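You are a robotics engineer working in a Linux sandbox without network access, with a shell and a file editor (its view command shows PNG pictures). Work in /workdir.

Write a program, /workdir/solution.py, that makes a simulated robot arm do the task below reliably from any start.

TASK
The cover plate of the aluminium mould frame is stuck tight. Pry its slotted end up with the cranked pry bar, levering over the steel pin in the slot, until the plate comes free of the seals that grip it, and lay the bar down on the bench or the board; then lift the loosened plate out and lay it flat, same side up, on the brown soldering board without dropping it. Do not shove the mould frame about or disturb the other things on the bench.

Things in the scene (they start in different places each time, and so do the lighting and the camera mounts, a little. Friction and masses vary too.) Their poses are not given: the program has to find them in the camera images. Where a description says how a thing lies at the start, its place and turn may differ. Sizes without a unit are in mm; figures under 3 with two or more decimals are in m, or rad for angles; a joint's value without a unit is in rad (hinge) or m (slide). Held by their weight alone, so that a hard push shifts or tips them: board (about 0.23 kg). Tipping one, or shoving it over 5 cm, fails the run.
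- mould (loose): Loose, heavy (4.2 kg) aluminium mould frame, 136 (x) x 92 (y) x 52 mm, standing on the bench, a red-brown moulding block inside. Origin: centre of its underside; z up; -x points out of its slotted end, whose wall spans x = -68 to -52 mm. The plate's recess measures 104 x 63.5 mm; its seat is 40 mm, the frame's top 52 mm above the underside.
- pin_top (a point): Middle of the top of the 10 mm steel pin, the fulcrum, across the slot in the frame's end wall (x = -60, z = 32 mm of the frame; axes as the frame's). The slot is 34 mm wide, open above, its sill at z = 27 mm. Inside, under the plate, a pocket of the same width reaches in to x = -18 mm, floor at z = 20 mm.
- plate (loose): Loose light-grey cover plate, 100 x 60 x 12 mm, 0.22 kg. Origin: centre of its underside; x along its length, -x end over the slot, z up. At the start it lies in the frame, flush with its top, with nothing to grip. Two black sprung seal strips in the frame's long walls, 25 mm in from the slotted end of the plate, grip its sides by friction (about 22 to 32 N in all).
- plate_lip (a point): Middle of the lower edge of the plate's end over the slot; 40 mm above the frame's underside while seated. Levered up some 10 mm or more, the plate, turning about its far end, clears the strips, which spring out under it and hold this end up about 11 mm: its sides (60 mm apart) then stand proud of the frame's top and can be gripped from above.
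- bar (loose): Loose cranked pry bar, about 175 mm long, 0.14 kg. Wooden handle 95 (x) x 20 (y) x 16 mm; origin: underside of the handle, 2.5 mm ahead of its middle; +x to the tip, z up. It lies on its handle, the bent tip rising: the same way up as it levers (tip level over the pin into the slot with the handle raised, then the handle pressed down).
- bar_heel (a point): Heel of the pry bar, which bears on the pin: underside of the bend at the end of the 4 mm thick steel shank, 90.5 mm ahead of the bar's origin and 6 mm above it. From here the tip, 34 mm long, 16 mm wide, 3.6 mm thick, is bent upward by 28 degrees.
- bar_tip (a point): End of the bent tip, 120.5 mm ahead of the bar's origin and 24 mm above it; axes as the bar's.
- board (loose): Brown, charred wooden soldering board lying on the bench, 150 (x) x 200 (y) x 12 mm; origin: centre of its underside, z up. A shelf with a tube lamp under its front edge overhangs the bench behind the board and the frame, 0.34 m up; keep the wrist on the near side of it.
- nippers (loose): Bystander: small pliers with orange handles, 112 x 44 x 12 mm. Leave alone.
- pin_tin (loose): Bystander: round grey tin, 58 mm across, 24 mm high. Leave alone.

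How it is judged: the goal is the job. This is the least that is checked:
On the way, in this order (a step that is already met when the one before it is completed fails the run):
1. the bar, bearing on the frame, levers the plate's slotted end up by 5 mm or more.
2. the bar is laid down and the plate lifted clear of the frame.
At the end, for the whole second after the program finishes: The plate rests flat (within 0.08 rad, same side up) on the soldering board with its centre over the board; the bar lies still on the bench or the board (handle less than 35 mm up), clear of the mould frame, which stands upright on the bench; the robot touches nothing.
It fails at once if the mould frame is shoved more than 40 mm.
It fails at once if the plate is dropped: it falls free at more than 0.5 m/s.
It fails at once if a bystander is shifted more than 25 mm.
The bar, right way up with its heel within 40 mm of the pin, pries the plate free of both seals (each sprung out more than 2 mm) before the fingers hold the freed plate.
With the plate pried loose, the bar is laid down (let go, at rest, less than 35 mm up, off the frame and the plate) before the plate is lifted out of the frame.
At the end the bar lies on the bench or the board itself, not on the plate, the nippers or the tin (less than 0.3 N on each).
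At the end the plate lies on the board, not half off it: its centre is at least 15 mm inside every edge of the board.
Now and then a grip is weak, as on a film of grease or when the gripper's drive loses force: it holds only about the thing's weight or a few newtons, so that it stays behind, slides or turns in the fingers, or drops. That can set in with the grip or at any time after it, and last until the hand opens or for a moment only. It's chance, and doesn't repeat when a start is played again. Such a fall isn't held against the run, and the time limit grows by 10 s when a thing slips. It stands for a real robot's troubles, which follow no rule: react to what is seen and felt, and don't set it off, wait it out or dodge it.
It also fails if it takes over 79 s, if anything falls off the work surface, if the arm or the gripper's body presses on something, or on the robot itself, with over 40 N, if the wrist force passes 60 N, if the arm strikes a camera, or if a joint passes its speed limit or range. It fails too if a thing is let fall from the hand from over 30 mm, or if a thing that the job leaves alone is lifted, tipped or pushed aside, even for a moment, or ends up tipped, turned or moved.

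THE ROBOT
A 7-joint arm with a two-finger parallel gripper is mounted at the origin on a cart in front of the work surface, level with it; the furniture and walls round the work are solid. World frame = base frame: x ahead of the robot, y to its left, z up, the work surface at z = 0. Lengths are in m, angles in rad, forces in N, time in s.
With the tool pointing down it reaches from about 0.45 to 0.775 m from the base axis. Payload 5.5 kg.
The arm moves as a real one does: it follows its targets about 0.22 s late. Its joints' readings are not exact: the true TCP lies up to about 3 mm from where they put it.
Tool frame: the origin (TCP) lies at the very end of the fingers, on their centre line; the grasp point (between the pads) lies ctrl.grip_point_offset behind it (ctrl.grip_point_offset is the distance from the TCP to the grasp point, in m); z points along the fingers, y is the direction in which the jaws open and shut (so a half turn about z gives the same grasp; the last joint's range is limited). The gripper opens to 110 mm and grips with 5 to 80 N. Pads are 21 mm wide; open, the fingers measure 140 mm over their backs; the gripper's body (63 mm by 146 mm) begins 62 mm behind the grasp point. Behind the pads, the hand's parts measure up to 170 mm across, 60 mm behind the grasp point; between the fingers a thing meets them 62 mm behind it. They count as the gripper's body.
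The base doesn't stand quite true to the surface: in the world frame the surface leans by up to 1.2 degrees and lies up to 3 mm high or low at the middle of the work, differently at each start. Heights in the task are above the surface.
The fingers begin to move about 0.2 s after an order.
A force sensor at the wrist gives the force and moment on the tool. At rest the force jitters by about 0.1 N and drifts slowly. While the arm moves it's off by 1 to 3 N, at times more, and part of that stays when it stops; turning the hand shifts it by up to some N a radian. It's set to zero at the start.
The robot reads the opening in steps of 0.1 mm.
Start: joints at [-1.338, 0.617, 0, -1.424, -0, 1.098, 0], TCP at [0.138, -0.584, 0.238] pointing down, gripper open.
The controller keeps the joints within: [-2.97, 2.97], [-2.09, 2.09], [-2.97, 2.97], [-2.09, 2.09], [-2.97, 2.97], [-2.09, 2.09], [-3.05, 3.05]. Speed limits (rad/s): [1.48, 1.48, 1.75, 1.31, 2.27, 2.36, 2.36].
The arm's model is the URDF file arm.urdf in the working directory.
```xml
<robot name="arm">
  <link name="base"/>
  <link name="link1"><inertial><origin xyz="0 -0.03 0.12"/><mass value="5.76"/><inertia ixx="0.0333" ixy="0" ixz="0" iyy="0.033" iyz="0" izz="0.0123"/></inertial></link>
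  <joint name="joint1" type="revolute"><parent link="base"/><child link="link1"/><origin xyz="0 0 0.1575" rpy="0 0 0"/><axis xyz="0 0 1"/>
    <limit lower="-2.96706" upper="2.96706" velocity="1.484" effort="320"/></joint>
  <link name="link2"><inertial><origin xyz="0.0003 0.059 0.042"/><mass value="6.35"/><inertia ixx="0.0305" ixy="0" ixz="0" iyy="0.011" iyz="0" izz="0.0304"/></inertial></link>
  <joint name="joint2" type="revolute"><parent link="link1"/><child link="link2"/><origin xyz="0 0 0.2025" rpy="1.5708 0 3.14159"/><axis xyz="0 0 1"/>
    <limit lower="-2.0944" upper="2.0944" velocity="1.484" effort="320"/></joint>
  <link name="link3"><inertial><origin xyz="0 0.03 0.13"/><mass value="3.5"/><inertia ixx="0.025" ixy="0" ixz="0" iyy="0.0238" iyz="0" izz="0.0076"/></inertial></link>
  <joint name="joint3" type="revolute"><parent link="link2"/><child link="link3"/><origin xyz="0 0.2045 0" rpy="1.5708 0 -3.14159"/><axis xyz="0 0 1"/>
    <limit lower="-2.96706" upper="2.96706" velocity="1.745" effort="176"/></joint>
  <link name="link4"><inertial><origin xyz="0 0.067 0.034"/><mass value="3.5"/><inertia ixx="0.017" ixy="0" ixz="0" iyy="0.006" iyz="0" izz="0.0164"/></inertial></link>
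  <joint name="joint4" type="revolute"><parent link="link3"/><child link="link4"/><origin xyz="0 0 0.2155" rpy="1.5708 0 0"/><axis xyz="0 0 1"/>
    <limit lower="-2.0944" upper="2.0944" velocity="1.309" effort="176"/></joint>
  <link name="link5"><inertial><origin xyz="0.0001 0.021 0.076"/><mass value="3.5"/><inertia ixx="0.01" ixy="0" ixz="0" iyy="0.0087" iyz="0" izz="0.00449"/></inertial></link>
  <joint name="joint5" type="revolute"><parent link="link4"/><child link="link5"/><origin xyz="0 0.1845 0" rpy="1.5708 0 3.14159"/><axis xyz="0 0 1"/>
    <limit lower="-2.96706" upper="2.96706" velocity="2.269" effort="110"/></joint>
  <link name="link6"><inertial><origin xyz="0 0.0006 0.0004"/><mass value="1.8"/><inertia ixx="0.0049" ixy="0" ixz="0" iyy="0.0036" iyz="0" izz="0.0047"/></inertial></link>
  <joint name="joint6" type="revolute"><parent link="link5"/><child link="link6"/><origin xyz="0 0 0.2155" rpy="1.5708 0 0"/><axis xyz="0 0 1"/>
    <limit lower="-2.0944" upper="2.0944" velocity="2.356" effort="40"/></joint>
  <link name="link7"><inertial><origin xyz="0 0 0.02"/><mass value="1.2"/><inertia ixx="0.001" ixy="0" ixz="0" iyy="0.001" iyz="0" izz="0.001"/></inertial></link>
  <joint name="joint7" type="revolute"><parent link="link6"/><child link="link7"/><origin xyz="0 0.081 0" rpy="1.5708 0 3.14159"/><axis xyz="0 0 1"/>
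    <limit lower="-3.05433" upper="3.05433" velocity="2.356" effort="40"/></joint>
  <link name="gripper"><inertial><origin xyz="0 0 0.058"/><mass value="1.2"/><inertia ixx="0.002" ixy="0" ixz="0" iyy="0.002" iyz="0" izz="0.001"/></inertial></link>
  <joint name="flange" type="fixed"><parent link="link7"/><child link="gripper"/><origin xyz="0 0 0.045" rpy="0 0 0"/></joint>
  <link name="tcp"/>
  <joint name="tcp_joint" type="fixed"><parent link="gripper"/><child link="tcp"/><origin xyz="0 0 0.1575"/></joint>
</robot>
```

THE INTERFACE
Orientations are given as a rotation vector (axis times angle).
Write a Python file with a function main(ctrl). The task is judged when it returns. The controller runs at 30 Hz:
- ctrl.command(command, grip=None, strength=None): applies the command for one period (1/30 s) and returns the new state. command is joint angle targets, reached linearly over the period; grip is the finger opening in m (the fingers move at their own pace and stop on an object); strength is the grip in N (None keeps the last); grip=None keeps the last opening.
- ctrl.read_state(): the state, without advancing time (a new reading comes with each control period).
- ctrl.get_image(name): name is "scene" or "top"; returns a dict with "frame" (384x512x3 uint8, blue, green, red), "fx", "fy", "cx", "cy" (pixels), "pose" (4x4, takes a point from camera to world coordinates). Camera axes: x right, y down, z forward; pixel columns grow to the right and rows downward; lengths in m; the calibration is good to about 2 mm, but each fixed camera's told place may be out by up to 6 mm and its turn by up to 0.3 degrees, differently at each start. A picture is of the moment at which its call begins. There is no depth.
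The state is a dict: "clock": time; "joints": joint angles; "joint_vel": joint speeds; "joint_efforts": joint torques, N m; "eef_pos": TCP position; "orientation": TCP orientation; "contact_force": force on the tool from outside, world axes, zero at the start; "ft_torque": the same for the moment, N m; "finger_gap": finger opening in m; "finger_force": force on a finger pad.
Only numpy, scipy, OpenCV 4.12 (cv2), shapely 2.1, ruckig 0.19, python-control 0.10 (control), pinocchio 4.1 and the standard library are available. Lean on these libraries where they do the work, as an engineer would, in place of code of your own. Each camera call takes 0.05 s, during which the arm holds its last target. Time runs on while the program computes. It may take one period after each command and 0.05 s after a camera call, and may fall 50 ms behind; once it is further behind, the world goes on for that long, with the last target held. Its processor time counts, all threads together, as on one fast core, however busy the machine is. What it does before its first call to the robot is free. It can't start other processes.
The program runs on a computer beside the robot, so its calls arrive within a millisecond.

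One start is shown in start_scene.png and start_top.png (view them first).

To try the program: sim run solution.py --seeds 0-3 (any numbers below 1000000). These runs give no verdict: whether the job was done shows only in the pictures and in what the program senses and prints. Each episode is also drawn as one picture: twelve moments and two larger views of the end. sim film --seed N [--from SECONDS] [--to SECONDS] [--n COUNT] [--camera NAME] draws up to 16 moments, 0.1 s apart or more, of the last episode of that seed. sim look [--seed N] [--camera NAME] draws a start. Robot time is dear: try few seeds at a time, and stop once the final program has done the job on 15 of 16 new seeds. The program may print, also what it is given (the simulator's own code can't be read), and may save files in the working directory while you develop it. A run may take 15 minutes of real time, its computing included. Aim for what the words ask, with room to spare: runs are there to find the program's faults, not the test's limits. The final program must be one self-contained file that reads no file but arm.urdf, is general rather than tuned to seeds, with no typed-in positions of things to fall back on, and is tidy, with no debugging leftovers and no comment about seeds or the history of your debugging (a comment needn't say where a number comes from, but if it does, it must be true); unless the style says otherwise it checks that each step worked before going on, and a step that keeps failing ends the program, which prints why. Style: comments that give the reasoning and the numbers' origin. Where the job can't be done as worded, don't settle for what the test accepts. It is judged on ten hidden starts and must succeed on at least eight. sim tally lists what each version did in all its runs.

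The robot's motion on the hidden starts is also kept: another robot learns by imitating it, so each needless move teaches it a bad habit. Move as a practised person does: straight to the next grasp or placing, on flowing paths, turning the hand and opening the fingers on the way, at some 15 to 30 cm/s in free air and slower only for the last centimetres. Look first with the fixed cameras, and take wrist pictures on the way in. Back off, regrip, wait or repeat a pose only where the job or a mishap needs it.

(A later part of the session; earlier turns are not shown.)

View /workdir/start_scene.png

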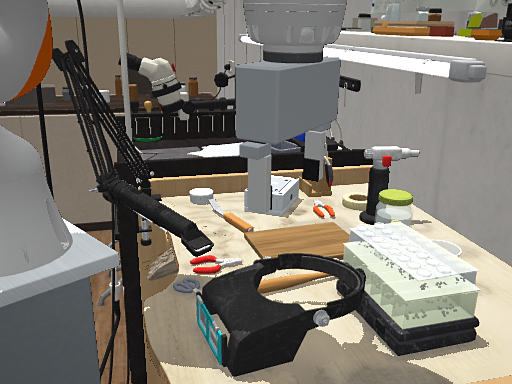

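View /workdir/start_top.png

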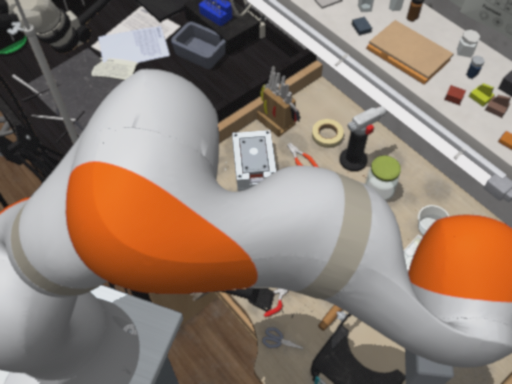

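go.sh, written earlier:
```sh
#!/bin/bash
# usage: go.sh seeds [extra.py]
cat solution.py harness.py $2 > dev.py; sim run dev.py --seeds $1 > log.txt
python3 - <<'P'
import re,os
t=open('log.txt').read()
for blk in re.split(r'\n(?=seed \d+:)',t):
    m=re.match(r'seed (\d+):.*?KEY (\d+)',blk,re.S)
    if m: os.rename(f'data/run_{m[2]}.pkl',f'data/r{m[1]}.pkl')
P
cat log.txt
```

```bash
cd /workdir && cat solution.py
```

```bash
cd /workdir && cat go.sh harness.py u2.py t9.py ed.py plot.py ov.py; ./go.sh 1001,1010,1003
```

```text
"""Pry the cover plate out of the mould frame and lay it on the soldering board.

The bar's tip has only 4.4 mm of play between the pin and the plate, the cameras' told poses may be
out by 10 mm at the bench, and the arm is too stiff (about 30 N/mm) to grope its way. So both cameras
are calibrated on the robot's own hand, which takes out the joints' error too, and things are placed
by fitting wire models to the edges in both pictures. The wrist force only guards and confirms.
"""
import itertools

import cv2
import numpy as np
import pinocchio as pin
from numpy.linalg import inv, norm
from scipy.spatial import ConvexHull
from shapely import MultiPoint, Point

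cv2.setNumThreads(1)
MM = 1e-3
DEG = np.pi / 180
PERIOD = 1 / 30


class Failure(Exception):
    """The job cannot go on."""


class Mishap(Exception):
    """A step went wrong, but may be tried again after a fresh look."""


# ---------------------------------------------------------------- geometry

def pose(x=0.0, y=0.0, z=0.0, yaw=0.0, pitch=0.0, roll=0.0):
    """4x4 transform; a positive pitch dips the +x end."""
    T = np.eye(4)
    T[:3, :3] = pin.rpy.rpyToMatrix(float(roll), float(pitch), float(yaw))
    T[:3, 3] = x, y, z
    return T


def angles(T):
    """Yaw, pitch and roll, as pose() takes them."""
    return pin.rpy.matrixToRpy(T[:3, :3].copy())[::-1]


def apply(T, points):
    return np.asarray(points) @ T[:3, :3].T + T[:3, 3]


def raised(T, height):
    return pose(z=height) @ T


def difference(A, B):
    """Shift and rotation vector, in world axes, that take pose A to pose B."""
    return B[:3, 3] - A[:3, 3], pin.log3(B[:3, :3] @ A[:3, :3].T)


def tilt(T):
    return np.arccos(np.clip(T[2, 2], -1, 1))


HAND_DOWN = pose(roll=np.pi)


# ---------------------------------------------------------------- wire models
# Sizes are in mm and come from the task; screw heads, chamfers and the hand's visible shell were
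# measured in camera pictures.

def box(xs, ys, zs):
    return np.array(list(itertools.product(xs, ys, zs)), float)


def box_edges(corners):
    return [corners[[i, i | bit]] for i in range(8) for bit in (1, 2, 4) if not i & bit]


def chain(points):
    return list(zip(points[:-1], points[1:]))


def circle(x, y, z, radius):
    return [(x + radius * np.cos(a), y + radius * np.sin(a), z) for a in np.linspace(0, 2 * np.pi, 9)]


class Shape:
    """Points along a thing's edges, and the convex solids that can hide them.

    Lines show wherever they are in view, rims only where they form the outline. Edges lower than
    `shaded` border on the thing's own shadow, so they are sought by tint and not by brightness.
    """

    def __init__(self, solids, lines=(), rims=(), shaded=-np.inf, step=3.0):
        self.corners = np.vstack(solids) * MM
        self.hulls = [np.unique(ConvexHull(np.array(s) * MM).equations.round(7), axis=0) for s in solids]
        points, tangents, is_rim = [], [], []
        for k, (a, b) in enumerate(np.array([*lines, *rims], float)):
            n = max(1, round(norm(b - a) / step))
            points.append(a + np.outer((np.arange(n) + 0.5) / n, b - a))
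            tangents += [(b - a) / norm(b - a)] * n
            is_rim += [k >= len(lines)] * n
        self.points, self.tangents, self.is_rim = np.vstack(points) * MM, np.array(tangents), np.array(is_rim)
        self.gains = np.where(self.points[:, 2:] < shaded * MM, (0, 1, 1), (1, 1, 1)).astype(np.float32)

    def blocks(self, starts, rays, grow=-0.2 * MM):
        """Which rays run through the solids, once these are grown all round by `grow`."""
        hit = np.zeros(len(starts), bool)
        for planes in self.hulls:
            slope = rays @ planes[:, :3].T + 1e-12
            t = (grow - planes[:, 3] - starts @ planes[:, :3].T) / slope
            hit |= np.where(slope < 0, t, 0).max(1) < np.where(slope > 0, t, 1).min(1)
        return hit

    def contains(self, points, depth):
        """Whether any of the points lies deeper than `depth` in one of the solids."""
        return any((points @ planes[:, :3].T + planes[:, 3] < -depth).all(1).any() for planes in self.hulls)

    def seen_from(self, eye):
        rays = eye - self.points
        return ~self.blocks(self.points, rays) & ~(self.is_rim & self.blocks(self.points, -rays))

    def footprint(self, T):
        return MultiPoint(apply(T, self.corners)[:, :2]).convex_hull


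FRAME_SCREWS = list(itertools.product((-60, 60), (-38.5, 38.5)))
PLATE_SCREWS = list(itertools.product((-38, 38), (-21, 21)))


def hand_shape(gap, elbow):
    """The hand in the tool frame, with a rough wrist and forearm that only serve to hide things."""
    g = gap / MM / 2
    sides = np.array([(-24, 24), (-73, 73), (-147, -74.5)])
    # The body is chamfered by 2 mm: three boxes, each of full size along one axis, give its corners.
    body = [box(*(sides + np.outer(np.arange(3) != axis, (2, -2)))) for axis in range(3)]
    rims = [edge for axis in range(3) for edge in box_edges(body[axis]) if edge[0, axis] == edge[1, axis]]
    jaws = [box((-10.3, 10.3), (side * (g + inner), side * (g + outer)), zs) for side in (-1, 1)  # pad, finger, slide
            for inner, outer, zs in ((0, 2.5, (-25, 0)), (2.5, 14.5, (-61, 0)), (2.5, 30, (-74.5, -61)))]
    wrist = circle(0, 0, -147, 46) + circle(0, 0, -290, 115) + circle(0, 0, -380, 90)
    forearm = wrist[9:] + list(elbow / MM + box(*[(-70, 70)] * 3))
    rims += [edge for part in jaws for edge in box_edges(part)]
    return Shape([np.vstack(body), *jaws, wrist, forearm], rims=rims)


def frame_shape():
    solids = [box((-68, 68), (-46, 46), (0, 27)), box((-18, 68), (-46, 46), (0, 40)), box((52, 68), (-46, 46), (0, 52))]
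    for side in (-1, 1):
        solids += [box((-68, 68), (side * 31.75, side * 46), (0, 52)), box((-68, -52), (side * 17, side * 46), (0, 52))]
    lines = [e for e in box_edges(box((-68, 68), (-46, 46), (0, 52))) if not (e[:, ::2] == (-68, 52)).all()]
    lines += chain([(-68, y, z) for y, z in ((-46, 52), (-17, 52), (-17, 27), (17, 27), (17, 52), (46, 52))])
    lines += [edge for x, y in FRAME_SCREWS for edge in chain(circle(x, y, 52, 3.7))]
    return Shape(solids, lines, shaded=1)


def plate_shape():
    slab = box((-50, 50), (-30, 30), (0, 12))
    marks = [edge for x, y in PLATE_SCREWS for edge in chain(circle(x, y, 12, 3.7))] + chain(circle(8, 0, 12, 11))
    return Shape([slab], box_edges(slab) + marks, shaded=1)


def bar_shape():
    section = [(-7, 0), (7, 0), (10, 3), (10, 13), (7, 16), (-7, 16), (-10, 13), (-10, 3), (-7, 0)]
    butt, neck = ([(x, y, z) for y, z in section] for x in (-49, 44))  # both ends are rounded
    shank = box((53, 90.5), (-8, 8), (6, 10))
    tip = apply(pose(90.5, 0, 6, pitch=-28 * DEG), box((0, 34), (-8, 8), (0, 3.6)))
    steel = [e for e in box_edges(shank) + box_edges(tip) if abs(e[:, 0].mean() - 90) > 3]  # no seam at the bend
    # Seen from behind, only the neck and the butt's steel cap show the pitch, so they count double.
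    ends = chain(neck) + chain([(-51, y, z) for y, z, _ in circle(0, 8, 0, 5.5)])
    return Shape([butt + neck, shank, tip], 2 * ends, chain(butt) + list(zip(butt[:8], neck)) + steel, shaded=np.inf)


def board_shape():
    slab = box((-75, 75), (-100, 100), (0, 12))
    return Shape([slab], rims=box_edges(slab), shaded=np.inf, step=6)


FRAME, PLATE, BAR, BOARD = frame_shape(), plate_shape(), bar_shape(), board_shape()


# ---------------------------------------------------------------- fitting models to edges

class Camera:
    def __init__(self, image):
        self.focal = np.array([image["fx"], image["fy"]])
        self.centre = np.array([image["cx"], image["cy"]])
        self.told = self.pose = np.array(image["pose"])
        self.error = np.zeros(6)
        self.sightings = []

    def pixels(self, points):
        return points[..., :2] / points[..., 2:] * self.focal + self.centre

    def calibrate(self, view):
        """Correct the camera's pose so that it sees the hand where the joints put it."""
        self.sightings = self.sightings[:3] + [
            (view, view.visible(view.hand_shape, view.hand), lambda error: inv(self.told @ pose(*error)) @ view.hand)]
        if len(self.sightings) <= 2:
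            # The stated errors add up to some 8 pixels, too far for the fit: try every whole shift first.
            shifts = np.array(list(itertools.product(range(-10, 11), repeat=2)))
            votes = 0
            for seen, edges, place in self.sightings:
                _, normals, contrast = seen.contrast(place(self.error), edges, np.arange(-15, 15.1, 0.5))
                index = np.rint((normals @ shifts.T + 15) * 2).astype(int)
                votes += np.take_along_axis(np.sqrt(np.minimum(contrast, 2 * CLEAR_EDGE)), index, 1).sum(0)
            du, dv = shifts[votes.argmax()] / self.focal
            self.error[4:] += -du, dv
        self.error, _ = fit_edges(self.sightings, [4 * MM] * 3 + [0.2 * DEG] * 3, NARROW, self.error)
        self.pose = self.told @ pose(*self.error)


class View:
    """One picture, with the hand's pose at that moment."""

    def __init__(self, camera, picture, hand, shape):
        self.camera, self.picture, self.hand, self.hand_shape = camera, picture, hand, shape
        colour = picture.astype(np.float32)
        b, g, r = cv2.split(cv2.log(colour + 15))
        # Brightness and two tints; being ratios, the tints hardly change in a shadow.
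        self.features = cv2.merge([cv2.cvtColor(colour, cv2.COLOR_BGR2GRAY) / 250, 2.0 * (r - g), 1.3 * (r - b)])

    def unhidden(self, points, screens):
        """Which of the world points no screen, given as (shape, pose), hides."""
        keep = np.ones(len(points), bool)
        for shape, place in screens:
            local = apply(inv(place), points)
            keep &= ~shape.blocks(local, apply(inv(place), self.camera.pose[:3, 3]) - local, 1 * MM)
        return keep

    def visible(self, shape, T, screens=()):
        """The edge points of a shape at pose T that neither it, the arm nor the screens hide."""
        others = [screen for screen in [(self.hand_shape, self.hand), *screens] if screen[0] is not shape]
        keep = shape.seen_from(apply(inv(T), self.camera.pose[:3, 3])) & self.unhidden(apply(T, shape.points), others)
        return shape.points[keep], shape.tangents[keep], shape.gains[keep]

    def is_red(self, points, screens):
        """For each of the world points that is in view, whether the picture is clearly red there."""
        at = self.camera.pixels(apply(inv(self.camera.pose), points)).astype(np.float32)
        tint = cv2.remap(self.features, at[None], None, cv2.INTER_LINEAR)[0, :, 1]
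        return tint[self.unhidden(points, [(self.hand_shape, self.hand), *screens])] > 0.6

    def contrast(self, T, edges, offsets):
        """Pixels and normals of edge points (T leads into the camera), and the contrast along each normal."""
        points, tangents, gains = edges
        uv = self.camera.pixels(apply(T, points))
        along = self.camera.pixels(apply(T, points + MM * tangents)) - uv
        along /= norm(along, axis=1, keepdims=True)
        normals = along[:, ::-1] * (1, -1)

        def sample(across, aside):
            at = ((uv + aside * along)[:, None] + (offsets + across)[:, None] * normals[:, None]).astype(np.float32)
            return cv2.remap(self.features, at, None, cv2.INTER_LINEAR, borderMode=cv2.BORDER_REPLICATE)

        jump = sum(sample(0.75, aside) - sample(-0.75, aside) for aside in (-0.5, 0.5)) / 2
        return uv, normals, norm(jump * gains[:, None], axis=2)


CLEAR_EDGE = 0.15  # contrast at which an edge counts in full
WIDE, NARROW = (3, 2, 1.5, 1, 1, 1), (1.5, 1, 1)  # pixels searched in each round of a fit


def fit_edges(terms, sigma, reaches, start=None):
    """Robust Gauss-Newton fit of parameters x, with a prior of spread `sigma` about zero.

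    Each term is (view, edges, place), where place(x) takes the model into that camera.
    Returns x and the support: the share of the visible points that lie on a clear edge.
    """
    sigma = np.array(sigma)
    x = np.zeros(len(sigma)) if start is None else start.copy()
    terms = [term for term in terms if len(term[1][0])]
    if not terms:
        return x, 0.0
    for reach in reaches:
        offsets = np.arange(-2 * reach, 2 * reach + 0.01, 0.25)
        rows, misses, weights = [], [], []
        for view, edges, place in terms:
            uv, normals, contrast = view.contrast(place(x), edges, offsets)
            contrast = cv2.GaussianBlur(contrast, (5, 1), 1.2)
            inner = contrast[:, 1:-1]
            peaks = inner * (inner > contrast[:, :-2]) * (inner >= contrast[:, 2:])
            best = (peaks * np.exp(-0.5 * (offsets[1:-1] / reach) ** 2)).argmax(1)
            misses.append(offsets[best + 1])
            weights.append(np.minimum(peaks[np.arange(len(best)), best] / CLEAR_EDGE, 1) ** 2)
            nudged = [view.camera.pixels(apply(place(x + 0.01 * d), edges[0])) for d in np.diag(sigma)]
            rows.append(((np.array(nudged) - uv) * normals).sum(2).T / 0.01)
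        J, miss, weight = np.vstack(rows), np.concatenate(misses), np.concatenate(weights)
        step = np.zeros(len(x))
        for _ in range(4):
            w = weight / (1 + ((miss - J @ step) / (0.5 * reach)) ** 2)
            step = np.linalg.solve(J.T * w @ J + np.eye(len(x)), J.T * w @ miss - x / sigma)
        x += step * sigma
    return x, float(np.mean(weight * (np.abs(miss - J @ step) < 0.8)))


def locate(views, shape, guess, spread, reaches=WIDE, screens=(), pivot=pose()):
    """Refine a pose. `spread` names the free arguments of pose(), taken about the pivot, with their priors."""
    def moved(x):
        return guess @ pivot @ pose(**dict(zip(spread, x))) @ inv(pivot)

    terms = [(view, view.visible(shape, guess, screens), lambda x, eye=inv(view.camera.pose): eye @ moved(x))
             for view in views]
    x, support = fit_edges(terms, list(spread.values()), reaches)
    return moved(x), support


def best_of(scored):
    return max(scored, key=lambda pair: pair[1])


def locate_best(views, shape, guesses, spread, possible=lambda T: True, **options):
    """The best supported of the possible fits from several guesses."""
    fits = [locate(views, shape, guess, spread, (3, 2, 1), **options) for guess in guesses if possible(guess)]
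    fits = [fit for fit in fits if possible(fit[0])]
    return locate(views, shape, best_of(fits)[0], spread, NARROW, **options) if fits else (guesses[0], 0.0)


# Priors for locate(): what is free to change, and by about how much.
LYING = dict(x=5 * MM, y=5 * MM, z=4 * MM, yaw=3 * DEG, pitch=0.5 * DEG, roll=0.5 * DEG)
FALLEN = dict(x=8 * MM, y=8 * MM, z=8 * MM, yaw=5 * DEG, pitch=8 * DEG, roll=4 * DEG)
GRIPPED = dict(x=3 * MM, z=3 * MM, pitch=5 * DEG)  # it may slip; flat pads fix the other three


# ---------------------------------------------------------------- finding things by colour

CELL = 2.5 * MM  # about one pixel of the top camera
< truncated lines 325-671 >
..._at(PROPPED))]
        return locate_best(views, BAR, guesses, dict(x=2 * MM, y=1 * MM, yaw=1 * DEG, pitch=3 * DEG),
                           screens=screens, pivot=HEEL)

    def find_fallen(self, views, shape, guesses, spread, **options):
        """The best fit that does not put the thing inside the frame's metal."""
        def outside_frame(T):
            return not FRAME.contains(apply(inv(self.frame) @ T, shape.points), 4 * MM)

        return locate_best(views, shape, guesses, spread, outside_frame, screens=[(FRAME, self.frame)], **options)

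    # -------- picking and placing

    def hand_is_over(self, T, within=25 * MM):
        return norm(difference(self.arm.hand, T)[0][:2]) < within

    def way_up(self):
        """The leg, if one is needed, that takes the empty hand straight up clear of things."""
        rise = CLEAR_HEIGHT - self.arm.target[2, 3]
        return [(raised(self.arm.target, rise), FAST)] if rise > 10 * MM else []

    def reach_for(self, grasp, opening):
        """Bring the open fingers round a thing; should they touch down, stand off again."""
        arm = self.arm
        # What lies round a thing that has fallen is not known, so there the last centimetre is felt for.
        creep = 10 * MM if self.wary else 0.0
        if (np.abs((inv(grasp) @ arm.target)[:3, 3]) / MM < (30, 6, 60)).all():  # already astride it
            legs = [(raised(grasp, creep), NEAR)]
        else:
            standoff = max(30 * MM, 60 * MM - grasp[2, 3])
            legs = [*self.way_up(), (raised(grasp, standoff), FAST), (raised(grasp, creep), standoff / 0.7)]

        def touched():
            return self.hand_is_over(grasp) and arm.force[2] > 2 * TOUCH

        def open_when_clear():
            return dict(grip=opening) if arm.hand[2, 3] > 55 * MM else {}

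        if arm.move(*legs, creep=creep, until=touched, fingers=open_when_clear):
            arm.step(raised(arm.target, 1 * MM))
        self.wary = False

    def set_down(self, legs, goal, tool, opening):
        """Carry the tool through the legs, lower it to the goal until it is felt to land, and let go."""
        arm = self.arm

        def height():
            return -difference(arm.hand @ tool, goal)[0][2]

        def over_goal():
            return norm(difference(arm.hand @ tool, goal)[0][:2]) < 15 * MM

        def landed():
            # A light touch too high up is one end of a thing that has turned in the pads: let it turn back.
            return over_goal() and arm.force[2] > (TOUCH if height() < 5 * MM else 1.5 * BUMP)

        arm.move(*legs, (raised(goal, CARRY), FAST), (raised(goal, 3.5 * MM), NEAR), tool=tool, creep=12 * MM,
                 until=landed, fingers=lambda: dict(strength=EASY_FORCE) if over_goal() else {})
        arm.release(opening)

    # -------- the bar

    def in_slot(self, bar):
        shift, _ = difference(bar @ HEEL, self.frame @ BITING)
        return norm(shift) < 25 * MM and abs(shift[2]) < 12 * MM

    def bar_is_stowed(self):
        """It lies on the bench or the board, clear of the frame and of the plate's place."""
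        outline, middle = BAR.footprint(self.bar), (self.bar @ BAR_GRIP)[2, 3] - self.bar_home[2, 3]
        on_bench = middle < 14 * MM and abs(angles(self.bar)[1]) < 4 * DEG
        on_board = middle < 26 * MM and BOARD.footprint(self.board).contains(outline)
        return ((on_bench or on_board) and outline.distance(FRAME.footprint(self.frame)) > 5 * MM
                and outline.distance(Point(self.board[:2, 3])) > 70 * MM)

    def use_bar(self):
        """Pick the bar up, pry, and lay it down, leaving out what an earlier try has already done."""
        if self.pried and self.bar_is_stowed():
            return
        self.pick_bar()
        in_slot = self.in_slot(self.bar)
        if not self.pried:
            if not in_slot:
                self.bring_bar()
            self.lever(in_slot)
            in_slot = True
        self.lay_bar(in_slot)
        views = self.look()
        self.frame, _ = locate(self.overview + views, FRAME, self.frame, LYING, NARROW)
        self.bar, support = locate(views, BAR, self.bar_home, LYING)
        self.check_plate(views)
        if support < FOUND:
            raise Mishap("the bar is not where it was laid")
        if not self.pried:
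            raise Mishap("the plate did not stay up")

    def check_plate(self, views):
        self.pried = self.pried and self.plate_is_propped(views)
        self.plate = self.frame @ plate_at(PROPPED)

    def pick_bar(self):
        """Grip the handle from above. Close to the base the elbow folds to its stop, so there the
        hand leans toward the tip (for levering) or rolls outward (for picking) as little as will do."""
        arm = self.arm
        lean = next((a for a in np.arange(0, 25, 2) * DEG if all(
            arm.reaches(self.frame @ heel @ inv(HEEL) @ hand_on_bar(a)) for heel in (LEVERED, WITHDRAWN))), None)
        if lean is None:
            raise Failure("the slot is out of reach")
        self.reach_for(self.bar @ hand_on_bar(lean, self.least_roll(self.bar, hand_on_bar(lean))), BAR_OPEN)
        arm.grip(BAR_WIDTH, BAR_FORCE)
        self.held = squared_up(arm.hand, self.bar, BAR_GRIP)

    def least_roll(self, bar, hand):
        for roll in sorted(np.arange(-12, 13) * DEG, key=abs):
            if all(self.arm.reaches(raised(bar, h) @ pose(roll=roll) @ hand) for h in (0, CARRY)):
                return roll
        raise Failure("the bar is out of reach")

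    def carry_start(self):
        """The leg that lifts the held bar straight up to its carrying height."""
        heel = self.arm.target @ self.held @ HEEL
        return raised(heel, max(30 * MM, CARRY + (self.bar_home @ HEEL)[2, 3] - heel[2, 3])), FAST

    def check_hold(self, views):
        """Measure the bar's pose in the hand afresh. Returns whether it is still well held."""
        expected, options = self.arm.hand @ self.held, dict(screens=[(FRAME, self.frame)], pivot=BAR_GRIP)
        bar, support = locate(views, BAR, expected, GRIPPED, **options)
        if support < SURE:
            guesses = [expected @ BAR_GRIP @ pose(z=z * MM, pitch=pitch * DEG) @ inv(BAR_GRIP)
                       for z in (-6, 0) for pitch in (-36, -20, -8, 0, 8, 20, 36)]
            bar, support = locate_best(views, BAR, [bar, *guesses], GRIPPED, **options)
        if support < FAINT:
            return False
        self.held = inv(self.arm.hand) @ bar
        shift, turn = difference(expected @ BAR_GRIP, bar @ BAR_GRIP)
        return norm(shift) < 6 * MM and norm(turn) < 5 * DEG

    def bring_bar(self):
        """Carry the tip to the mouth of the slot and take aim: here hand, bar and slot are seen side by side."""
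        arm = self.arm
        arm.move(self.carry_start(), (self.frame @ OVER_SLOT, FAST), (self.frame @ AT_SLOT, NEAR),
                 tool=self.held @ HEEL)
        views = self.look()
        self.frame, _ = locate(self.overview + views, FRAME, self.frame, LYING, NARROW, [(BAR, arm.hand @ self.held)])
        if not self.check_hold(views):
            self.lay_bar(in_slot=False)
            raise Mishap("the bar shifted in the fingers")

    def lever(self, in_slot):
        """Slide the tip under the plate and, in the same movement, press the handle down over the pin."""
        arm, frame, tool = self.arm, self.frame, self.held @ HEEL

        def heel():
            return inv(frame) @ arm.hand @ tool

        def blocked():
            return heel()[0, 3] < INSERTED[0, 3] - 4 * MM and arm.force @ frame[:3, 0] < -BUMP

        if in_slot and heel()[0, 3] > INSERTED[0, 3] - 4 * MM:
            legs = [(frame @ BITING @ pose(pitch=angles(heel())[1] - angles(BITING)[1]), SLOW)]
        else:
            legs = [] if in_slot else [(raised(frame @ OVER_PIN, self.aim), SLOW)]
            legs += [(raised(frame @ INSERTED, self.aim), SLOW), (frame @ BITING, SLOW, 0.25)]
        if arm.move(*legs, (frame @ LEVERED, SLOW, 0.25), tool=tool, until=blocked):
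            # The tip reaches the pin with the heel at -97 mm and the plate's end with it at -84 mm.
            self.aim += 2 * MM if heel()[0, 3] < -89 * MM else -2 * MM
            arm.move((frame @ AT_SLOT, NEAR), tool=tool)
            self.lay_bar(in_slot=False)
            raise Mishap("the tip did not go under the plate")
        # With the heel on the pin and the tip under the plate, the bar's slope tells how far the plate has risen.
        bar, support = self.bar_on_pin(self.look(), (0, 7, 14, 21))
        if support < FAINT or angles(inv(frame) @ bar)[1] > FREEING_PITCH:
            raise Mishap("the bar gave way in the fingers")
        self.pried = True

    def lay_bar(self, in_slot):
        if in_slot:
            legs = [(self.frame @ EASED, NEAR, 0.6), (self.frame @ WITHDRAWN, NEAR), (self.frame @ OVER_SLOT, FAST)]
        else:
            legs = [self.carry_start()]
        goal = self.bar_home @ pose(roll=self.least_roll(self.bar_home, inv(self.held)))
        self.set_down(legs, goal @ HEEL, self.held @ HEEL, BAR_OPEN)
        self.bar = self.bar_home

    def refind_bar(self):
        """Let go, and look for the bar under the hand; failing that, stand back and search."""
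        self.arm.release(BAR_OPEN)
        self.arm.move()
        views = self.look(calibrate=False)
        bar, support = self.bar_on_pin(views, range(-10, 23, 8))
        if support < SURE or not self.hand_is_over(bar @ BAR_GRIP):
            bar, support = locate(views, BAR, self.bar_home, LYING)
        if support < SURE:
            views, self.wary = self.look_from_afar(), True
            seen, _ = search(views[0], 10 * MM, BAR_LOOK)
            spread = {**FALLEN, "roll": 0.5 * DEG}  # the handle settles on one of its flats
            guesses = fallen_poses(views[0], seen, BAR_LIES, 8 * MM)
            fallen = self.find_fallen(views, BAR, guesses, spread, pivot=BAR_GRIP)
            bar, support = best_of([fallen, self.bar_on_pin(views, range(-10, 23, 8))])
            if support < FOUND:
                raise Mishap("cannot make out the bar")
        self.bar = bar
        if self.pried and self.bar_is_stowed():
            self.check_plate(views)
        elif tilt(bar) > 45 * DEG:
            raise Failure("the bar has fallen on its side, and the hand cannot turn it back")

    # -------- the plate

    def board_top(self):
        """The middle of the board's top, with the frame's axes: the frame shows the bench's lean better
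        than the thin board does. The height is the mean of what the two show."""
        x, y, z = (inv(self.frame) @ self.board)[:3, 3]
        return self.frame @ pose(x, y, z / 2 + 12 * MM)

    def plate_is_laid(self):
        """Wholly over the board and at its height, the plate can only lie flat."""
        height = (inv(self.board_top()) @ self.plate)[2, 3]
        return abs(height) < 5 * MM and BOARD.footprint(self.board).contains(PLATE.footprint(self.plate))

    def plate_grasp(self):
        """The hand's pose, the plate's turn under it and the width gripped.

        From above, as near the balance point as gives the pads 3.3 mm of the plate's sides while the
        fingertips stay 2 mm (twice the usual error) above what lies under them; across the plate's
        ends only if its sides cannot be had.
        """
        floors = [(FRAME.footprint(pose()), 52 * MM), (BOARD.footprint(inv(self.frame) @ self.board), 12 * MM)]
        for (across, width), shift in itertools.product(((0, 60), (90, 100)), (0, -8, 8, -18, 18)):
            turn = pose(yaw=across * DEG)
            if not -10 * DEG < angles(self.plate @ turn)[0] < 170 * DEG:  # the half turn that suits the last joint
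                turn = turn @ pose(yaw=np.pi)
            plate = inv(self.frame) @ self.plate @ turn
            sides = apply(plate, box([shift], (-width / 2, width / 2), [12]) * MM)
            place = pose(*sides.mean(0)[:2], yaw=angles(plate)[0])
            fingers = MultiPoint(apply(place, box((-12, 12), (-width / 2 - 25, width / 2 + 25), [0]) * MM)[:, :2])
            lowest = max([0] + [top for outline, top in floors if outline.intersects(fingers.convex_hull)]) + 2 * MM
            edge = sides[:, 2].min()
            grasp = self.frame @ raised(place, max(lowest, edge - 9 * MM)) @ HAND_DOWN
            if edge - lowest > 3.3 * MM and self.arm.reaches(grasp):
                return grasp, turn, width * MM
        raise Failure("the plate lies where it cannot be gripped")

    def move_plate(self):
        if self.plate_is_laid():
            return
        grasp, turn, width = self.plate_grasp()
        arm, plate, opening = self.arm, self.plate @ turn, min(width + 2 * PLAY, 110 * MM)
        self.reach_for(grasp, opening)
        arm.grip(width, PLATE_FORCE)
        held = squared_up(arm.hand, plate)
        goal = self.board_top() @ pose(yaw=angles(inv(self.frame) @ plate)[0])
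        self.set_down([(raised(arm.hand @ held, 35 * MM), NEAR)], goal, held, opening)
        arm.move(*self.way_up())
        self.plate, support = locate(self.look(calibrate=False), PLATE, goal @ inv(turn), LYING)
        if support < FAINT or not self.plate_is_laid():
            raise Mishap("the plate is not flat on the board")

    def refind_plate(self):
        """Let go, and look for the plate under the hand; failing that, stand back and search."""
        lost_over_seat = self.hand_is_over(self.frame, 15 * MM)
        self.arm.release(np.clip(self.arm.gap + 2 * PLAY, 78 * MM, 110 * MM))
        self.arm.move()
        self.plate = self.frame @ plate_at(PROPPED)
        if lost_over_seat and self.plate_is_propped(self.look(calibrate=False)):
            return
        views, self.wary = self.look_from_afar(), True
        seen, score = search(views[0], 36 * MM, PLATE_LOOK, range(0, 180, 2))
        if score < 0.62:  # any grey patch scores 0.5; the screw heads make up the rest
            raise Mishap("cannot see the plate's top; it may have fallen upside down")
        plate, support = self.find_fallen(views, PLATE, fallen_poses(views[0], seen, PLATE_LIES, 12 * MM), FALLEN)
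        if FRAME.footprint(self.frame).contains(Point(plate[:2, 3])):
            # Likeliest here, hence the bonus: its far end is back on the seat, the other on the seals or the end wall.
            slid = [self.frame @ pose(x=-s * MM) @ plate_at(12 / (102 - s)) for s in range(5, 45, 5)]
            seated, seated_support = locate_best(views, PLATE, [self.plate, *slid], dict(x=2 * MM, y=0.3 * MM),
                                                 screens=[(FRAME, self.frame)])
            plate, support = best_of([(plate, support), (seated, seated_support + 0.05)])
        if support < FAINT:
            raise Mishap("cannot make out the plate")
        self.plate = plate


def main(ctrl):
    try:
        Job(ctrl).run()
    except Failure as failure:
        print(f"Stopped: {failure}.")
    else:
        print("Done: the plate lies on the board and the bar is laid down.")
```

```text
#!/bin/bash
# usage: go.sh seeds [extra.py]
cat solution.py harness.py $2 > dev.py; sim run dev.py --seeds $1 > log.txt
python3 - <<'P'
import re,os
t=open('log.txt').read()
for blk in re.split(r'\n(?=seed \d+:)',t):
    m=re.match(r'seed (\d+):.*?KEY (\d+)',blk,re.S)
    if m: os.rename(f'data/run_{m[2]}.pkl',f'data/r{m[1]}.pkl')
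P
cat log.txt

# ---- development harness
import pickle as _pk, traceback as _tb
_main = main; _locate = locate; _search = search; _best = locate_best
def _f(T): return '(%s | %s)' % (' '.join('%.1f' % v for v in T[:3, 3] / MM), ' '.join('%.1f' % v for v in angles(T) / DEG))
_C = {}
_N = {id(FRAME): 'frame', id(BAR): 'bar', id(PLATE): 'plate', id(BOARD): 'board'}
def locate(views, shape, guess, *a, **k):
    T, s = _locate(views, shape, guess, *a, **k)
    if not _C.get('quiet'):
        print('%.1f %s %s d%s sup %.2f' % (_C['c'].t, _N[id(shape)], _f(T), _f(inv(guess) @ T), s)); _C['c'].fits.append((_C['c'].t, _N[id(shape)], T, guess, s))
    return T, s
def locate_best(views, shape, guesses, *a, **k):
    _C['quiet'] = 1; T, s = _best(views, shape, guesses, *a, **k); _C['quiet'] = 0
    print('%.1f best %s %s d%s sup %.2f' % (_C['c'].t, _N[id(shape)], _f(T), _f(inv(guesses[0]) @ T), s)); _C['c'].fits.append((_C['c'].t, _N[id(shape)], T, guesses[0], s))
    return T, s
def search(*a):
    T, s = _search(*a); print('   search %s %.2f' % (_f(T), s)); return T, s
class _Ctl:
    def __init__(s, c): s.c = c; s.log = []; s.ims = []; s.fits = []; s.t = 0; s.grip_point_offset = c.grip_point_offset; s.grip = .11; s.strength = 40; s.n = 0; s.fs = []
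    def read_state(s): return s.c.read_state()
    def get_image(s, n):
        st = s.c.read_state(); im = s.c.get_image(n); s.ims.append((n, st, im)); return im
    def command(s, q, grip=None, strength=None):
        if grip is not None:
            if grip == 0 and s.grip > 0: s.n += 1; s.t0 = s.t
            s.grip = grip
        if strength is not None: s.strength = strength
        g, f = fault(s)
        s.fs.append(s.strength); st = s.c.command(q, g, f); s.t = st['clock']; s.log.append((np.array(q), s.grip, st)); return st
def fault(s): return s.grip, s.strength
def main(ctrl):
    c = _C['c'] = _Ctl(ctrl)
    try: _main(c)
    except Exception: print(_tb.format_exc())
    finally:
        dips=[(round(st['clock'],1),round(st['finger_force'])) for (q,g,st),f,f0 in zip(c.log[9:],c.fs[9:],zip(c.log,c.fs)) if g==0 and f0[0][1]==0 and st['finger_force']<.9*min(f,f0[1])]
        print('DIPS',len(dips),dips[:6],dips[-1:])
        k = '%05d' % (abs(c.ims[0][2]['pose'][0, 3]) * 1e7 % 1e5)
        _pk.dump((c.log, c.ims, c.fits), open('data/run_%s.pkl' % k, 'wb')); print('KEY', k)
_halt = Arm.halt
def _h(self):
    print('%.1f halt at %s F %s' % (self.state['clock'], _f(self.hand), self.force.round(1)), ('h %.1f' % (((self.hand @ _C['tool'])[2, 3] - _C['goal'][2, 3]) / MM)) if 'tool' in _C else ''); _halt(self)
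Arm.halt = _h
_sd = Job.set_down
def _s(self, legs, goal, tool, o): _C['goal'] = goal; _C['tool'] = tool; _sd(self, legs, goal, tool, o)
Job.set_down = _s
import pickle,cv2,numpy as np, solution as S
from solution import *
np.set_printoptions(suppress=True,linewidth=200,precision=2)
def fmt(T): return '(%s | %s)' % (' '.join('%.1f' % v for v in T[:3, 3] / MM), ' '.join('%.1f' % v for v in angles(T) / DEG))
class Fake:
    def __init__(s,st): s.st=st
    def read_state(s): return s.st
def replay(seed,ncal=3):
    log,ims,fits=pickle.load(open(f'data/r{seed}.pkl','rb')); cams={}; vs=[]
    for k,(n,st,im) in enumerate(ims):
        arm=Arm(Fake(st)); cam=cams.setdefault(n,Camera(im))
        v=View(cam,im['frame'],arm.hand,hand_shape(arm.gap,(inv(arm.hand)@arm.forward(st['joints'],'link4'))[:3,3])); v.t=st['clock']; vs.append(v)
        if k<2*ncal: v.sup=cam.calibrate(v)
    return log,[vs[i:i+2] for i in range(0,len(vs),2)],fits
def overlay(view,items,P,h,Z=480):
    cam=view.camera; u,w=cam.pixels(apply(inv(cam.pose),P)); k=Z/(2*h)
    M=np.array([[k,0,Z/2-k*u],[0,k,Z/2-k*w]])
    o=cv2.warpAffine(view.picture,M,(Z,Z),flags=cv2.INTER_CUBIC)
    for (sh,T),c in zip(items,((0,255,0),(255,0,255),(255,255,0),(0,0,255))):
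        p=view.visible(sh,T,items)[0]
        for a in cam.pixels(apply(inv(cam.pose)@T,p))*k+M[:,2]: cv2.circle(o,tuple(int(x) for x in np.rint(a*4)),4,c,-1,cv2.LINE_AA,2)
    cv2.putText(o,'%.1f'%view.t,(3,15),0,.5,(0,255,255))
    return o
from u2 import *
for s,t in (('m0',21.4),('m4',24),('m5',22.6),('m6',22.2),('k1',17.7),('k3',21.8),('k3',13.3)):
    log,L,fits=replay(s,2); vs=min(L,key=lambda v:abs(v[0].t-t)); j=Job(Fake(log[0][2])); j.frame=[f[2] for f in fits if f[1]=='frame'][-1]; j.board=fits[2][2]
    j.arm.release=j.arm.move=lambda *a:0; j.look_from_afar=lambda:vs
    try: j.refind_plate(); print(s,fmt(inv(j.frame)@j.plate),fmt(inv(j.frame)@j.plate_grasp()))
    except Mishap as e: print(s,e)
for s in range(9):
    log,L,fits=replay(s,2); j.frame=[f[2] for f in fits if f[1]=='frame'][-1]
    P=apply(j.frame,box([-50], np.linspace(-8, 8, 7), (44, 45.5, 47))*MM)
    print(s,['%.0f:%d %s'%(vs[0].t,j.plate_is_propped(vs),' '.join('%d/%d'%(r.sum(),len(r)) for r in [v.is_red(P,[(FRAME,j.frame)]) for v in vs])) for vs in L])
s=open('solution.py').read()
def rep(a,b):
    global s
    assert s.count(a)==1,(s.count(a),a); s=s.replace(a,b)
def between(a,b,new):
    global s
    i=s.index(a); j=s.index(b,i); s=s[:i]+new+s[j:]
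def save(): open('solution.py','w').write(s)
import sys,pickle,numpy as np
import matplotlib; matplotlib.use('Agg'); import matplotlib.pyplot as plt
S=sys.argv[1:]; f,A=plt.subplots(2*len(S),1,figsize=(20,4.5*len(S)),squeeze=False); A=A[:,0]
for i,s in enumerate(S):
    log,ims,fits=pickle.load(open(f'data/r{s}.pkl','rb')); g=lambda k:np.array([x[2][k] for x in log]); t=g('clock')
    a=A[2*i];a.plot(t,g('contact_force'));a.set_title(s);a.grid();a.set_xticks(np.arange(0,t[-1]))
    a=A[2*i+1];P=g('eef_pos');a.plot(t[1:],np.linalg.norm(np.diff(P,axis=0),axis=1)/np.diff(t)*300,label='3x cm/s');a.plot(t,g('finger_gap')*1e3,label='gap');a.plot(t,g('finger_force'),label='ff');a.plot(t,P[:,2]*1e3,label='z');a.set_ylim(0,120);a.grid();a.legend(loc=2);a.set_xticks(np.arange(0,t[-1]))
plt.tight_layout();plt.savefig('pics/p.png',dpi=90)
from u2 import *; import sys
SH=dict(frame=FRAME,bar=BAR,plate=PLATE,board=BOARD); o=[]
for a in sys.argv[1:]:
    s,t=a.split(':'); log,L,fits=replay(s,2); f=min([f for f in fits if f[1] in('bar','plate')][::-1],key=lambda f:abs(f[0]-float(t))); vs=min(L,key=lambda v:abs(v[0].t-f[0]))
    o.append(np.vstack([overlay(v,[(SH[f[1]],f[2])],f[2][:3,3],55,400) for v in vs]))
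cv2.imwrite('pics/a.png',np.hstack(o))
seed 1001: ran (43.83 s, 0.23 s of it while the program computed)
  peaks (forces smoothed over 0.04 s; joint_speed as a share of its limit): {'wrist_N': 18.85, 'joint_speed': 0.47}
  printed:
       search (532.5 -247.5 52.0 | 60.0 -0.0 0.0) 0.67
    2.2 frame (536.9 -247.2 -4.9 | 62.6 0.2 0.3) d(2.5 -3.6 -4.9 | 2.6 0.2 0.3) sup 0.87
       search (407.5 -177.5 10.0 | 108.0 -0.0 0.0) 0.94
    2.2 bar (409.5 -179.5 -2.0 | 107.4 -0.4 0.2) d(-2.5 -1.2 -2.0 | -0.6 -0.4 0.2) sup 0.83
       search (432.5 -407.5 8.0 | 60.0 -0.0 0.0) 0.92
    2.2 board (438.9 -407.2 -6.2 | 57.2 0.4 0.5) d(3.4 -5.4 -6.2 | -2.8 0.4 0.5) sup 0.51
    6.7 frame (538.1 -247.2 -4.3 | 62.6 0.4 0.2) d(0.5 -1.1 0.5 | -0.0 0.2 -0.0) sup 0.86
    6.7 bar (449.3 -416.1 70.5 | 62.9 27.0 0.4) d(0.2 0.0 0.3 | 0.0 -0.6 0.0) sup 0.76
    9.3 best bar (473.1 -375.0 20.7 | 63.3 -0.9 0.2) d(4.0 -1.0 -2.0 | 0.7 -1.3 -0.0) sup 0.88
    12.7 halt at (404.4 -163.5 2.2 | 107.4 0.3 -179.8) F [-1.6  0.9 13.7] h 0.6
    13.1 frame (537.7 -246.4 -4.8 | 62.7 0.2 0.3) d(0.6 0.7 -0.4 | 0.1 -0.2 0.1) sup 0.86
    13.1 bar (410.1 -178.0 -2.2 | 107.2 -0.6 0.3) d(1.2 -1.1 -0.2 | -0.2 -0.2 0.1) sup 0.91
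    prying with the bar: the plate did not stay up
    13.6 best bar (470.5 -375.8 34.4 | 62.8 8.3 0.3) d(4.1 0.5 28.0 | 0.1 18.1 0.0) sup 0.17
    13.6 bar (410.1 -177.9 -2.2 | 107.1 -0.6 0.3) d(1.4 -1.1 -0.1 | -0.2 -0.2 0.1) sup 0.90
    16.5 frame (538.0 -246.8 -4.5 | 62.6 0.3 0.3) d(-0.2 -0.4 0.3 | -0.1 0.2 -0.0) sup 0.85
    16.5 bar (449.7 -416.4 70.9 | 62.9 26.9 0.5) d(-0.9 0.0 0.4 | 0.0 -0.6 -0.0) sup 0.79
    19.2 best bar (473.4 -373.9 18.1 | 63.3 -2.4 0.3) d(4.7 -1.1 -4.2 | 0.8 -2.7 -0.0) sup 0.88
    22.3 halt at (404.1 -162.5 4.0 | 107.4 0.2 -179.8) F [-0.2 -1.   5.8] h 2.3
    22.7 frame (537.6 -246.4 -4.7 | 62.7 0.2 0.3) d(0.1 0.5 -0.2 | 0.1 -0.2 0.0) sup 0.86
    22.7 bar (409.8 -177.3 -2.2 | 107.3 -0.6 0.3) d(2.0 -1.0 -0.1 | -0.1 -0.2 0.1) sup 0.91
    prying with the bar: the plate did not stay up
    23.2 best bar (472.3 -377.2 43.0 | 63.6 13.7 0.5) d(5.2 -1.6 36.6 | 0.9 23.5 0.4) sup 0.15
    23.2 bar (409.9 -177.4 -2.2 | 107.3 -0.6 0.3) d(1.9 -1.1 -0.1 | -0.1 -0.2 0.1) sup 0.91
    26.1 frame (538.0 -246.8 -4.6 | 62.6 0.3 0.3) d(-0.1 -0.5 0.1 | -0.2 0.2 -0.0) sup 0.85
    26.1 bar (449.5 -417.1 68.2 | 63.0 28.8 0.5) d(-0.2 0.0 -2.4 | 0.0 1.3 -0.0) sup 0.76
    28.8 best bar (472.7 -375.2 20.3 | 63.1 -0.9 0.3) d(3.2 -1.0 -1.9 | 0.6 -1.2 -0.0) sup 0.85
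    32.1 halt at (404.4 -163.4 5.9 | 107.4 -1.7 -179.8) F [-0.5 -1.   3.9] h 1.0
    32.5 frame (537.6 -246.5 -4.8 | 62.7 0.2 0.3) d(0.0 0.6 -0.2 | 0.2 -0.2 -0.0) sup 0.86
    32.5 bar (410.3 -179.0 -2.2 | 107.4 -0.5 0.3) d(0.2 -1.0 -0.2 | 0.0 -0.2 0.1) sup 0.92
    prying with the bar: the plate did not stay up
    33.0 best bar (472.4 -377.0 43.2 | 63.8 13.9 0.5) d(5.5 -1.7 36.7 | 1.1 23.7 0.4) sup 0.15
    33.0 bar (410.3 -178.9 -2.3 | 107.4 -0.6 0.3) d(0.3 -1.0 -0.3 | 0.1 -0.2 0.1) sup 0.92
    35.9 frame (538.1 -246.8 -4.5 | 62.6 0.3 0.3) d(0.0 -0.6 0.2 | -0.2 0.2 -0.0) sup 0.85
    35.9 bar (449.9 -416.4 70.9 | 63.0 26.9 0.4) d(-0.7 0.0 0.5 | 0.0 -0.6 0.0) sup 0.75
    38.6 best bar (473.0 -374.8 20.2 | 63.3 -1.0 0.3) d(3.8 -1.1 -2.1 | 0.7 -1.3 -0.0) sup 0.88
    42.0 halt at (404.2 -162.6 2.1 | 107.4 0.2 -179.8) F [ 0.2 -1.5  3.8] h 0.6
    42.4 frame (537.8 -246.4 -4.8 | 62.7 0.2 0.3) d(0.2 0.4 -0.3 | 0.1 -0.2 0.0) sup 0.86
    42.4 bar (410.3 -178.3 -2.3 | 107.2 -0.5 0.3) d(0.9 -1.2 -0.3 | -0.2 -0.2 0.1) sup 0.94
    prying with the bar: the plate did not stay up
    Stopped: prying with the bar went wrong 4 times.
    DIPS 21 [(9.0, 45), (9.0, 15), (9.0, 10), (9.1, 9), (9.1, 9), (9.1, 9)] [(25.2, 13)]
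    KEY 96478
seed 1010: ran (42.48 s, 0.21 s of it while the program computed)
  peaks (forces smoothed over 0.04 s; joint_speed as a share of its limit): {'wrist_N': 15.01, 'joint_speed': 0.57}
  printed:
       search (510.0 -195.0 52.0 | 72.0 -0.0 0.0) 0.81
    2.2 frame (509.4 -194.3 1.1 | 72.4 -0.1 -0.5) d(0.5 0.8 1.1 | 0.4 -0.1 -0.5) sup 0.81
       search (372.5 -197.5 10.0 | 96.0 -0.0 0.0) 0.88
    2.2 bar (371.5 -195.5 0.6 | 93.6 -0.2 0.1) d(2.0 0.8 0.6 | -2.4 -0.2 0.1) sup 0.78
       search (402.5 -372.5 8.0 | 78.0 -0.0 0.0) 0.93
    2.2 board (406.0 -370.2 -1.9 | 75.9 0.0 0.5) d(2.9 -3.0 -1.9 | -2.1 0.0 0.5) sup 0.66
    6.4 frame (511.9 -194.4 1.3 | 72.2 0.1 -0.8) d(0.7 -2.5 0.2 | -0.2 0.2 -0.3) sup 0.77
    6.4 bar (450.6 -375.8 74.1 | 72.2 26.7 -0.4) d(0.7 0.0 -0.7 | 0.0 -0.6 -0.0) sup 0.75
    9.0 best bar (468.4 -332.6 26.4 | 72.8 -0.7 -0.8) d(2.6 -1.2 -1.2 | 0.6 -0.8 -0.0) sup 0.74
    12.3 halt at (370.8 -179.2 6.6 | 93.6 0.4 -176.8) F [-3.1  0.8 14.1] h -0.2
    12.7 frame (512.2 -193.3 0.8 | 72.4 -0.2 -0.9) d(1.1 0.1 -0.5 | 0.2 -0.3 -0.1) sup 0.83
    12.7 bar (373.4 -194.2 -0.4 | 93.6 -0.2 0.3) d(1.2 -1.9 -1.0 | -0.0 -0.0 0.1) sup 0.92
    prying with the bar: the plate did not stay up
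    13.2 best bar (466.2 -324.5 61.9 | 70.0 23.6 -1.8) d(15.1 3.0 49.4 | -2.1 33.8 -1.1) sup 0.21
    13.2 bar (373.3 -194.3 -0.3 | 93.5 -0.2 0.3) d(1.2 -1.8 -0.9 | -0.0 -0.0 0.1) sup 0.92
    15.9 frame (512.4 -194.1 1.2 | 72.1 0.1 -0.9) d(-0.6 -0.5 0.4 | -0.2 0.3 0.1) sup 0.77
    15.9 bar (452.4 -375.4 75.0 | 72.0 26.6 -0.9) d(-0.6 0.0 0.2 | 0.0 -0.6 -0.0) sup 0.76
    18.5 best bar (468.7 -332.5 26.3 | 72.8 -0.7 -0.9) d(2.3 -1.2 -1.2 | 0.7 -0.8 -0.0) sup 0.74
    21.8 halt at (370.7 -178.0 5.3 | 93.6 0.4 -176.9) F [-1.5 -1.   5.1] h -0.0
    22.2 frame (512.1 -193.3 0.9 | 72.4 -0.2 -1.0) d(0.6 0.5 -0.4 | 0.2 -0.3 -0.1) sup 0.82
    22.2 bar (373.4 -194.6 -0.6 | 93.4 -0.2 0.3) d(0.9 -2.0 -1.2 | -0.1 0.0 0.1) sup 0.91
    prying with the bar: the plate did not stay up
    22.6 best bar (467.1 -322.7 61.3 | 70.1 23.7 -1.8) d(17.0 2.7 48.4 | -2.1 33.9 -1.1) sup 0.21
    22.6 bar (373.4 -194.6 -0.6 | 93.5 -0.2 0.3) d(0.8 -1.9 -1.2 | -0.1 -0.0 0.1) sup 0.91
    25.3 frame (512.5 -194.0 1.2 | 72.1 0.1 -0.9) d(-0.6 -0.6 0.4 | -0.2 0.3 0.1) sup 0.77
    25.3 bar (452.4 -375.4 75.3 | 72.0 26.5 -1.0) d(-0.7 -0.0 0.5 | 0.0 -0.7 -0.0) sup 0.75
    27.9 best bar (468.7 -332.6 26.2 | 72.8 -0.7 -0.9) d(2.2 -1.3 -1.3 | 0.7 -0.8 -0.0) sup 0.74
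    31.2 halt at (370.6 -177.8 5.1 | 93.6 0.5 -176.9) F [-1.7 -1.3  6.8] h -0.0
    31.6 frame (512.2 -193.4 0.8 | 72.3 -0.2 -1.0) d(0.6 0.5 -0.4 | 0.2 -0.3 -0.1) sup 0.82
    31.6 bar (373.5 -194.5 -0.6 | 93.5 -0.2 0.3) d(0.9 -2.1 -1.2 | -0.1 0.0 0.1) sup 0.89
    prying with the bar: the plate did not stay up
    32.1 best bar (467.5 -322.0 60.8 | 70.1 23.6 -1.8) d(17.7 2.5 47.7 | -2.0 33.8 -1.0) sup 0.23
    32.1 bar (373.4 -194.7 -0.5 | 93.5 -0.2 0.3) d(0.7 -1.9 -1.1 | -0.1 0.0 0.1) sup 0.91
    34.7 frame (512.5 -194.1 1.3 | 72.1 0.1 -0.9) d(-0.6 -0.5 0.4 | -0.2 0.3 0.1) sup 0.77
    34.7 bar (452.3 -375.3 75.1 | 71.9 26.6 -1.0) d(-0.6 0.0 0.4 | 0.0 -0.7 -0.0) sup 0.74
    37.4 best bar (468.5 -332.9 26.3 | 72.8 -0.7 -0.9) d(1.9 -1.2 -1.2 | 0.6 -0.8 -0.0) sup 0.73
    40.6 halt at (370.6 -178.0 5.2 | 93.6 0.5 -176.9) F [-1.5 -1.4  5.7] h -0.0
    41.1 frame (512.1 -193.4 0.8 | 72.4 -0.2 -1.0) d(0.6 0.6 -0.4 | 0.3 -0.3 -0.0) sup 0.81
    41.1 bar (373.3 -194.8 -0.5 | 93.5 -0.2 0.3) d(0.6 -1.8 -1.1 | -0.1 -0.0 0.1) sup 0.91
    prying with the bar: the plate did not stay up
    Stopped: prying with the bar went wrong 4 times.
    DIPS 0 [] []
    KEY 72098
seed 1003: ran (18.45 s, 0.25 s of it while the program computed)
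  peaks (forces smoothed over 0.04 s; joint_speed as a share of its limit): {'wrist_N': 19.64, 'joint_speed': 0.52}
  printed:
       search (515.0 -212.5 52.0 | 54.0 -0.0 0.0) 0.85
    2.2 frame (516.2 -211.4 -2.1 | 53.1 -0.1 -0.6) d(1.7 -0.3 -2.1 | -0.9 -0.1 -0.6) sup 0.87
       search (335.0 -252.5 10.0 | 60.0 -0.0 0.0) 1.15
    2.2 bar (338.4 -251.3 -2.1 | 57.5 0.1 -0.1) d(2.8 -2.4 -2.1 | -2.5 0.1 -0.1) sup 0.74
       search (430.0 -377.5 8.0 | 54.0 -0.0 0.0) 0.95
    2.2 board (434.3 -377.1 -3.2 | 54.3 0.6 0.5) d(2.8 -3.3 -3.2 | 0.3 0.6 0.5) sup 0.61
    5.9 frame (517.4 -211.4 -1.3 | 53.1 -0.0 -0.8) d(0.6 -1.0 0.7 | 0.0 0.1 -0.3) sup 0.86
    5.9 bar (400.5 -363.3 73.2 | 52.9 26.4 -0.5) d(-0.6 0.0 1.4 | 0.0 -0.9 0.0) sup 0.87
    8.6 best bar (431.3 -326.4 19.7 | 53.3 -3.2 -0.9) d(3.9 -0.4 -5.0 | 0.1 -3.2 -0.0) sup 0.90
    10.9 halt at (348.0 -236.4 4.4 | 57.6 1.0 -179.1) F [-2.6  1.4 20.2] h 3.6
    11.3 frame (517.0 -211.0 -1.9 | 53.0 -0.1 -0.9) d(0.2 0.6 -0.5 | -0.1 -0.1 -0.0) sup 0.87
    11.3 bar (341.2 -248.1 -2.7 | 57.5 -0.1 -0.1) d(4.1 -0.6 -0.6 | -0.1 -0.2 -0.1) sup 0.89
    15.8 halt at (434.2 -376.6 17.6 | 53.1 -6.4 179.1) F [-1.8  0.5  9. ] h -0.7
    17.1 plate (432.2 -379.3 10.0 | 52.5 0.0 -0.5) d(-2.9 0.1 0.5 | -0.5 0.2 0.4) sup 0.65
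    Done: the plate lies on the board and the bar is laid down.
    DIPS 3 [(6.3, 25), (6.3, 14), (6.3, 12)] [(6.3, 12)]
    KEY 24810
seed 1001 drawn, picture: /workdir/pics/film_76_1001.png
seed 1003 drawn, picture: /workdir/pics/film_76_1003.png
seed 1010 drawn, picture: /workdir/pics/film_76_1010.png
3 run
```

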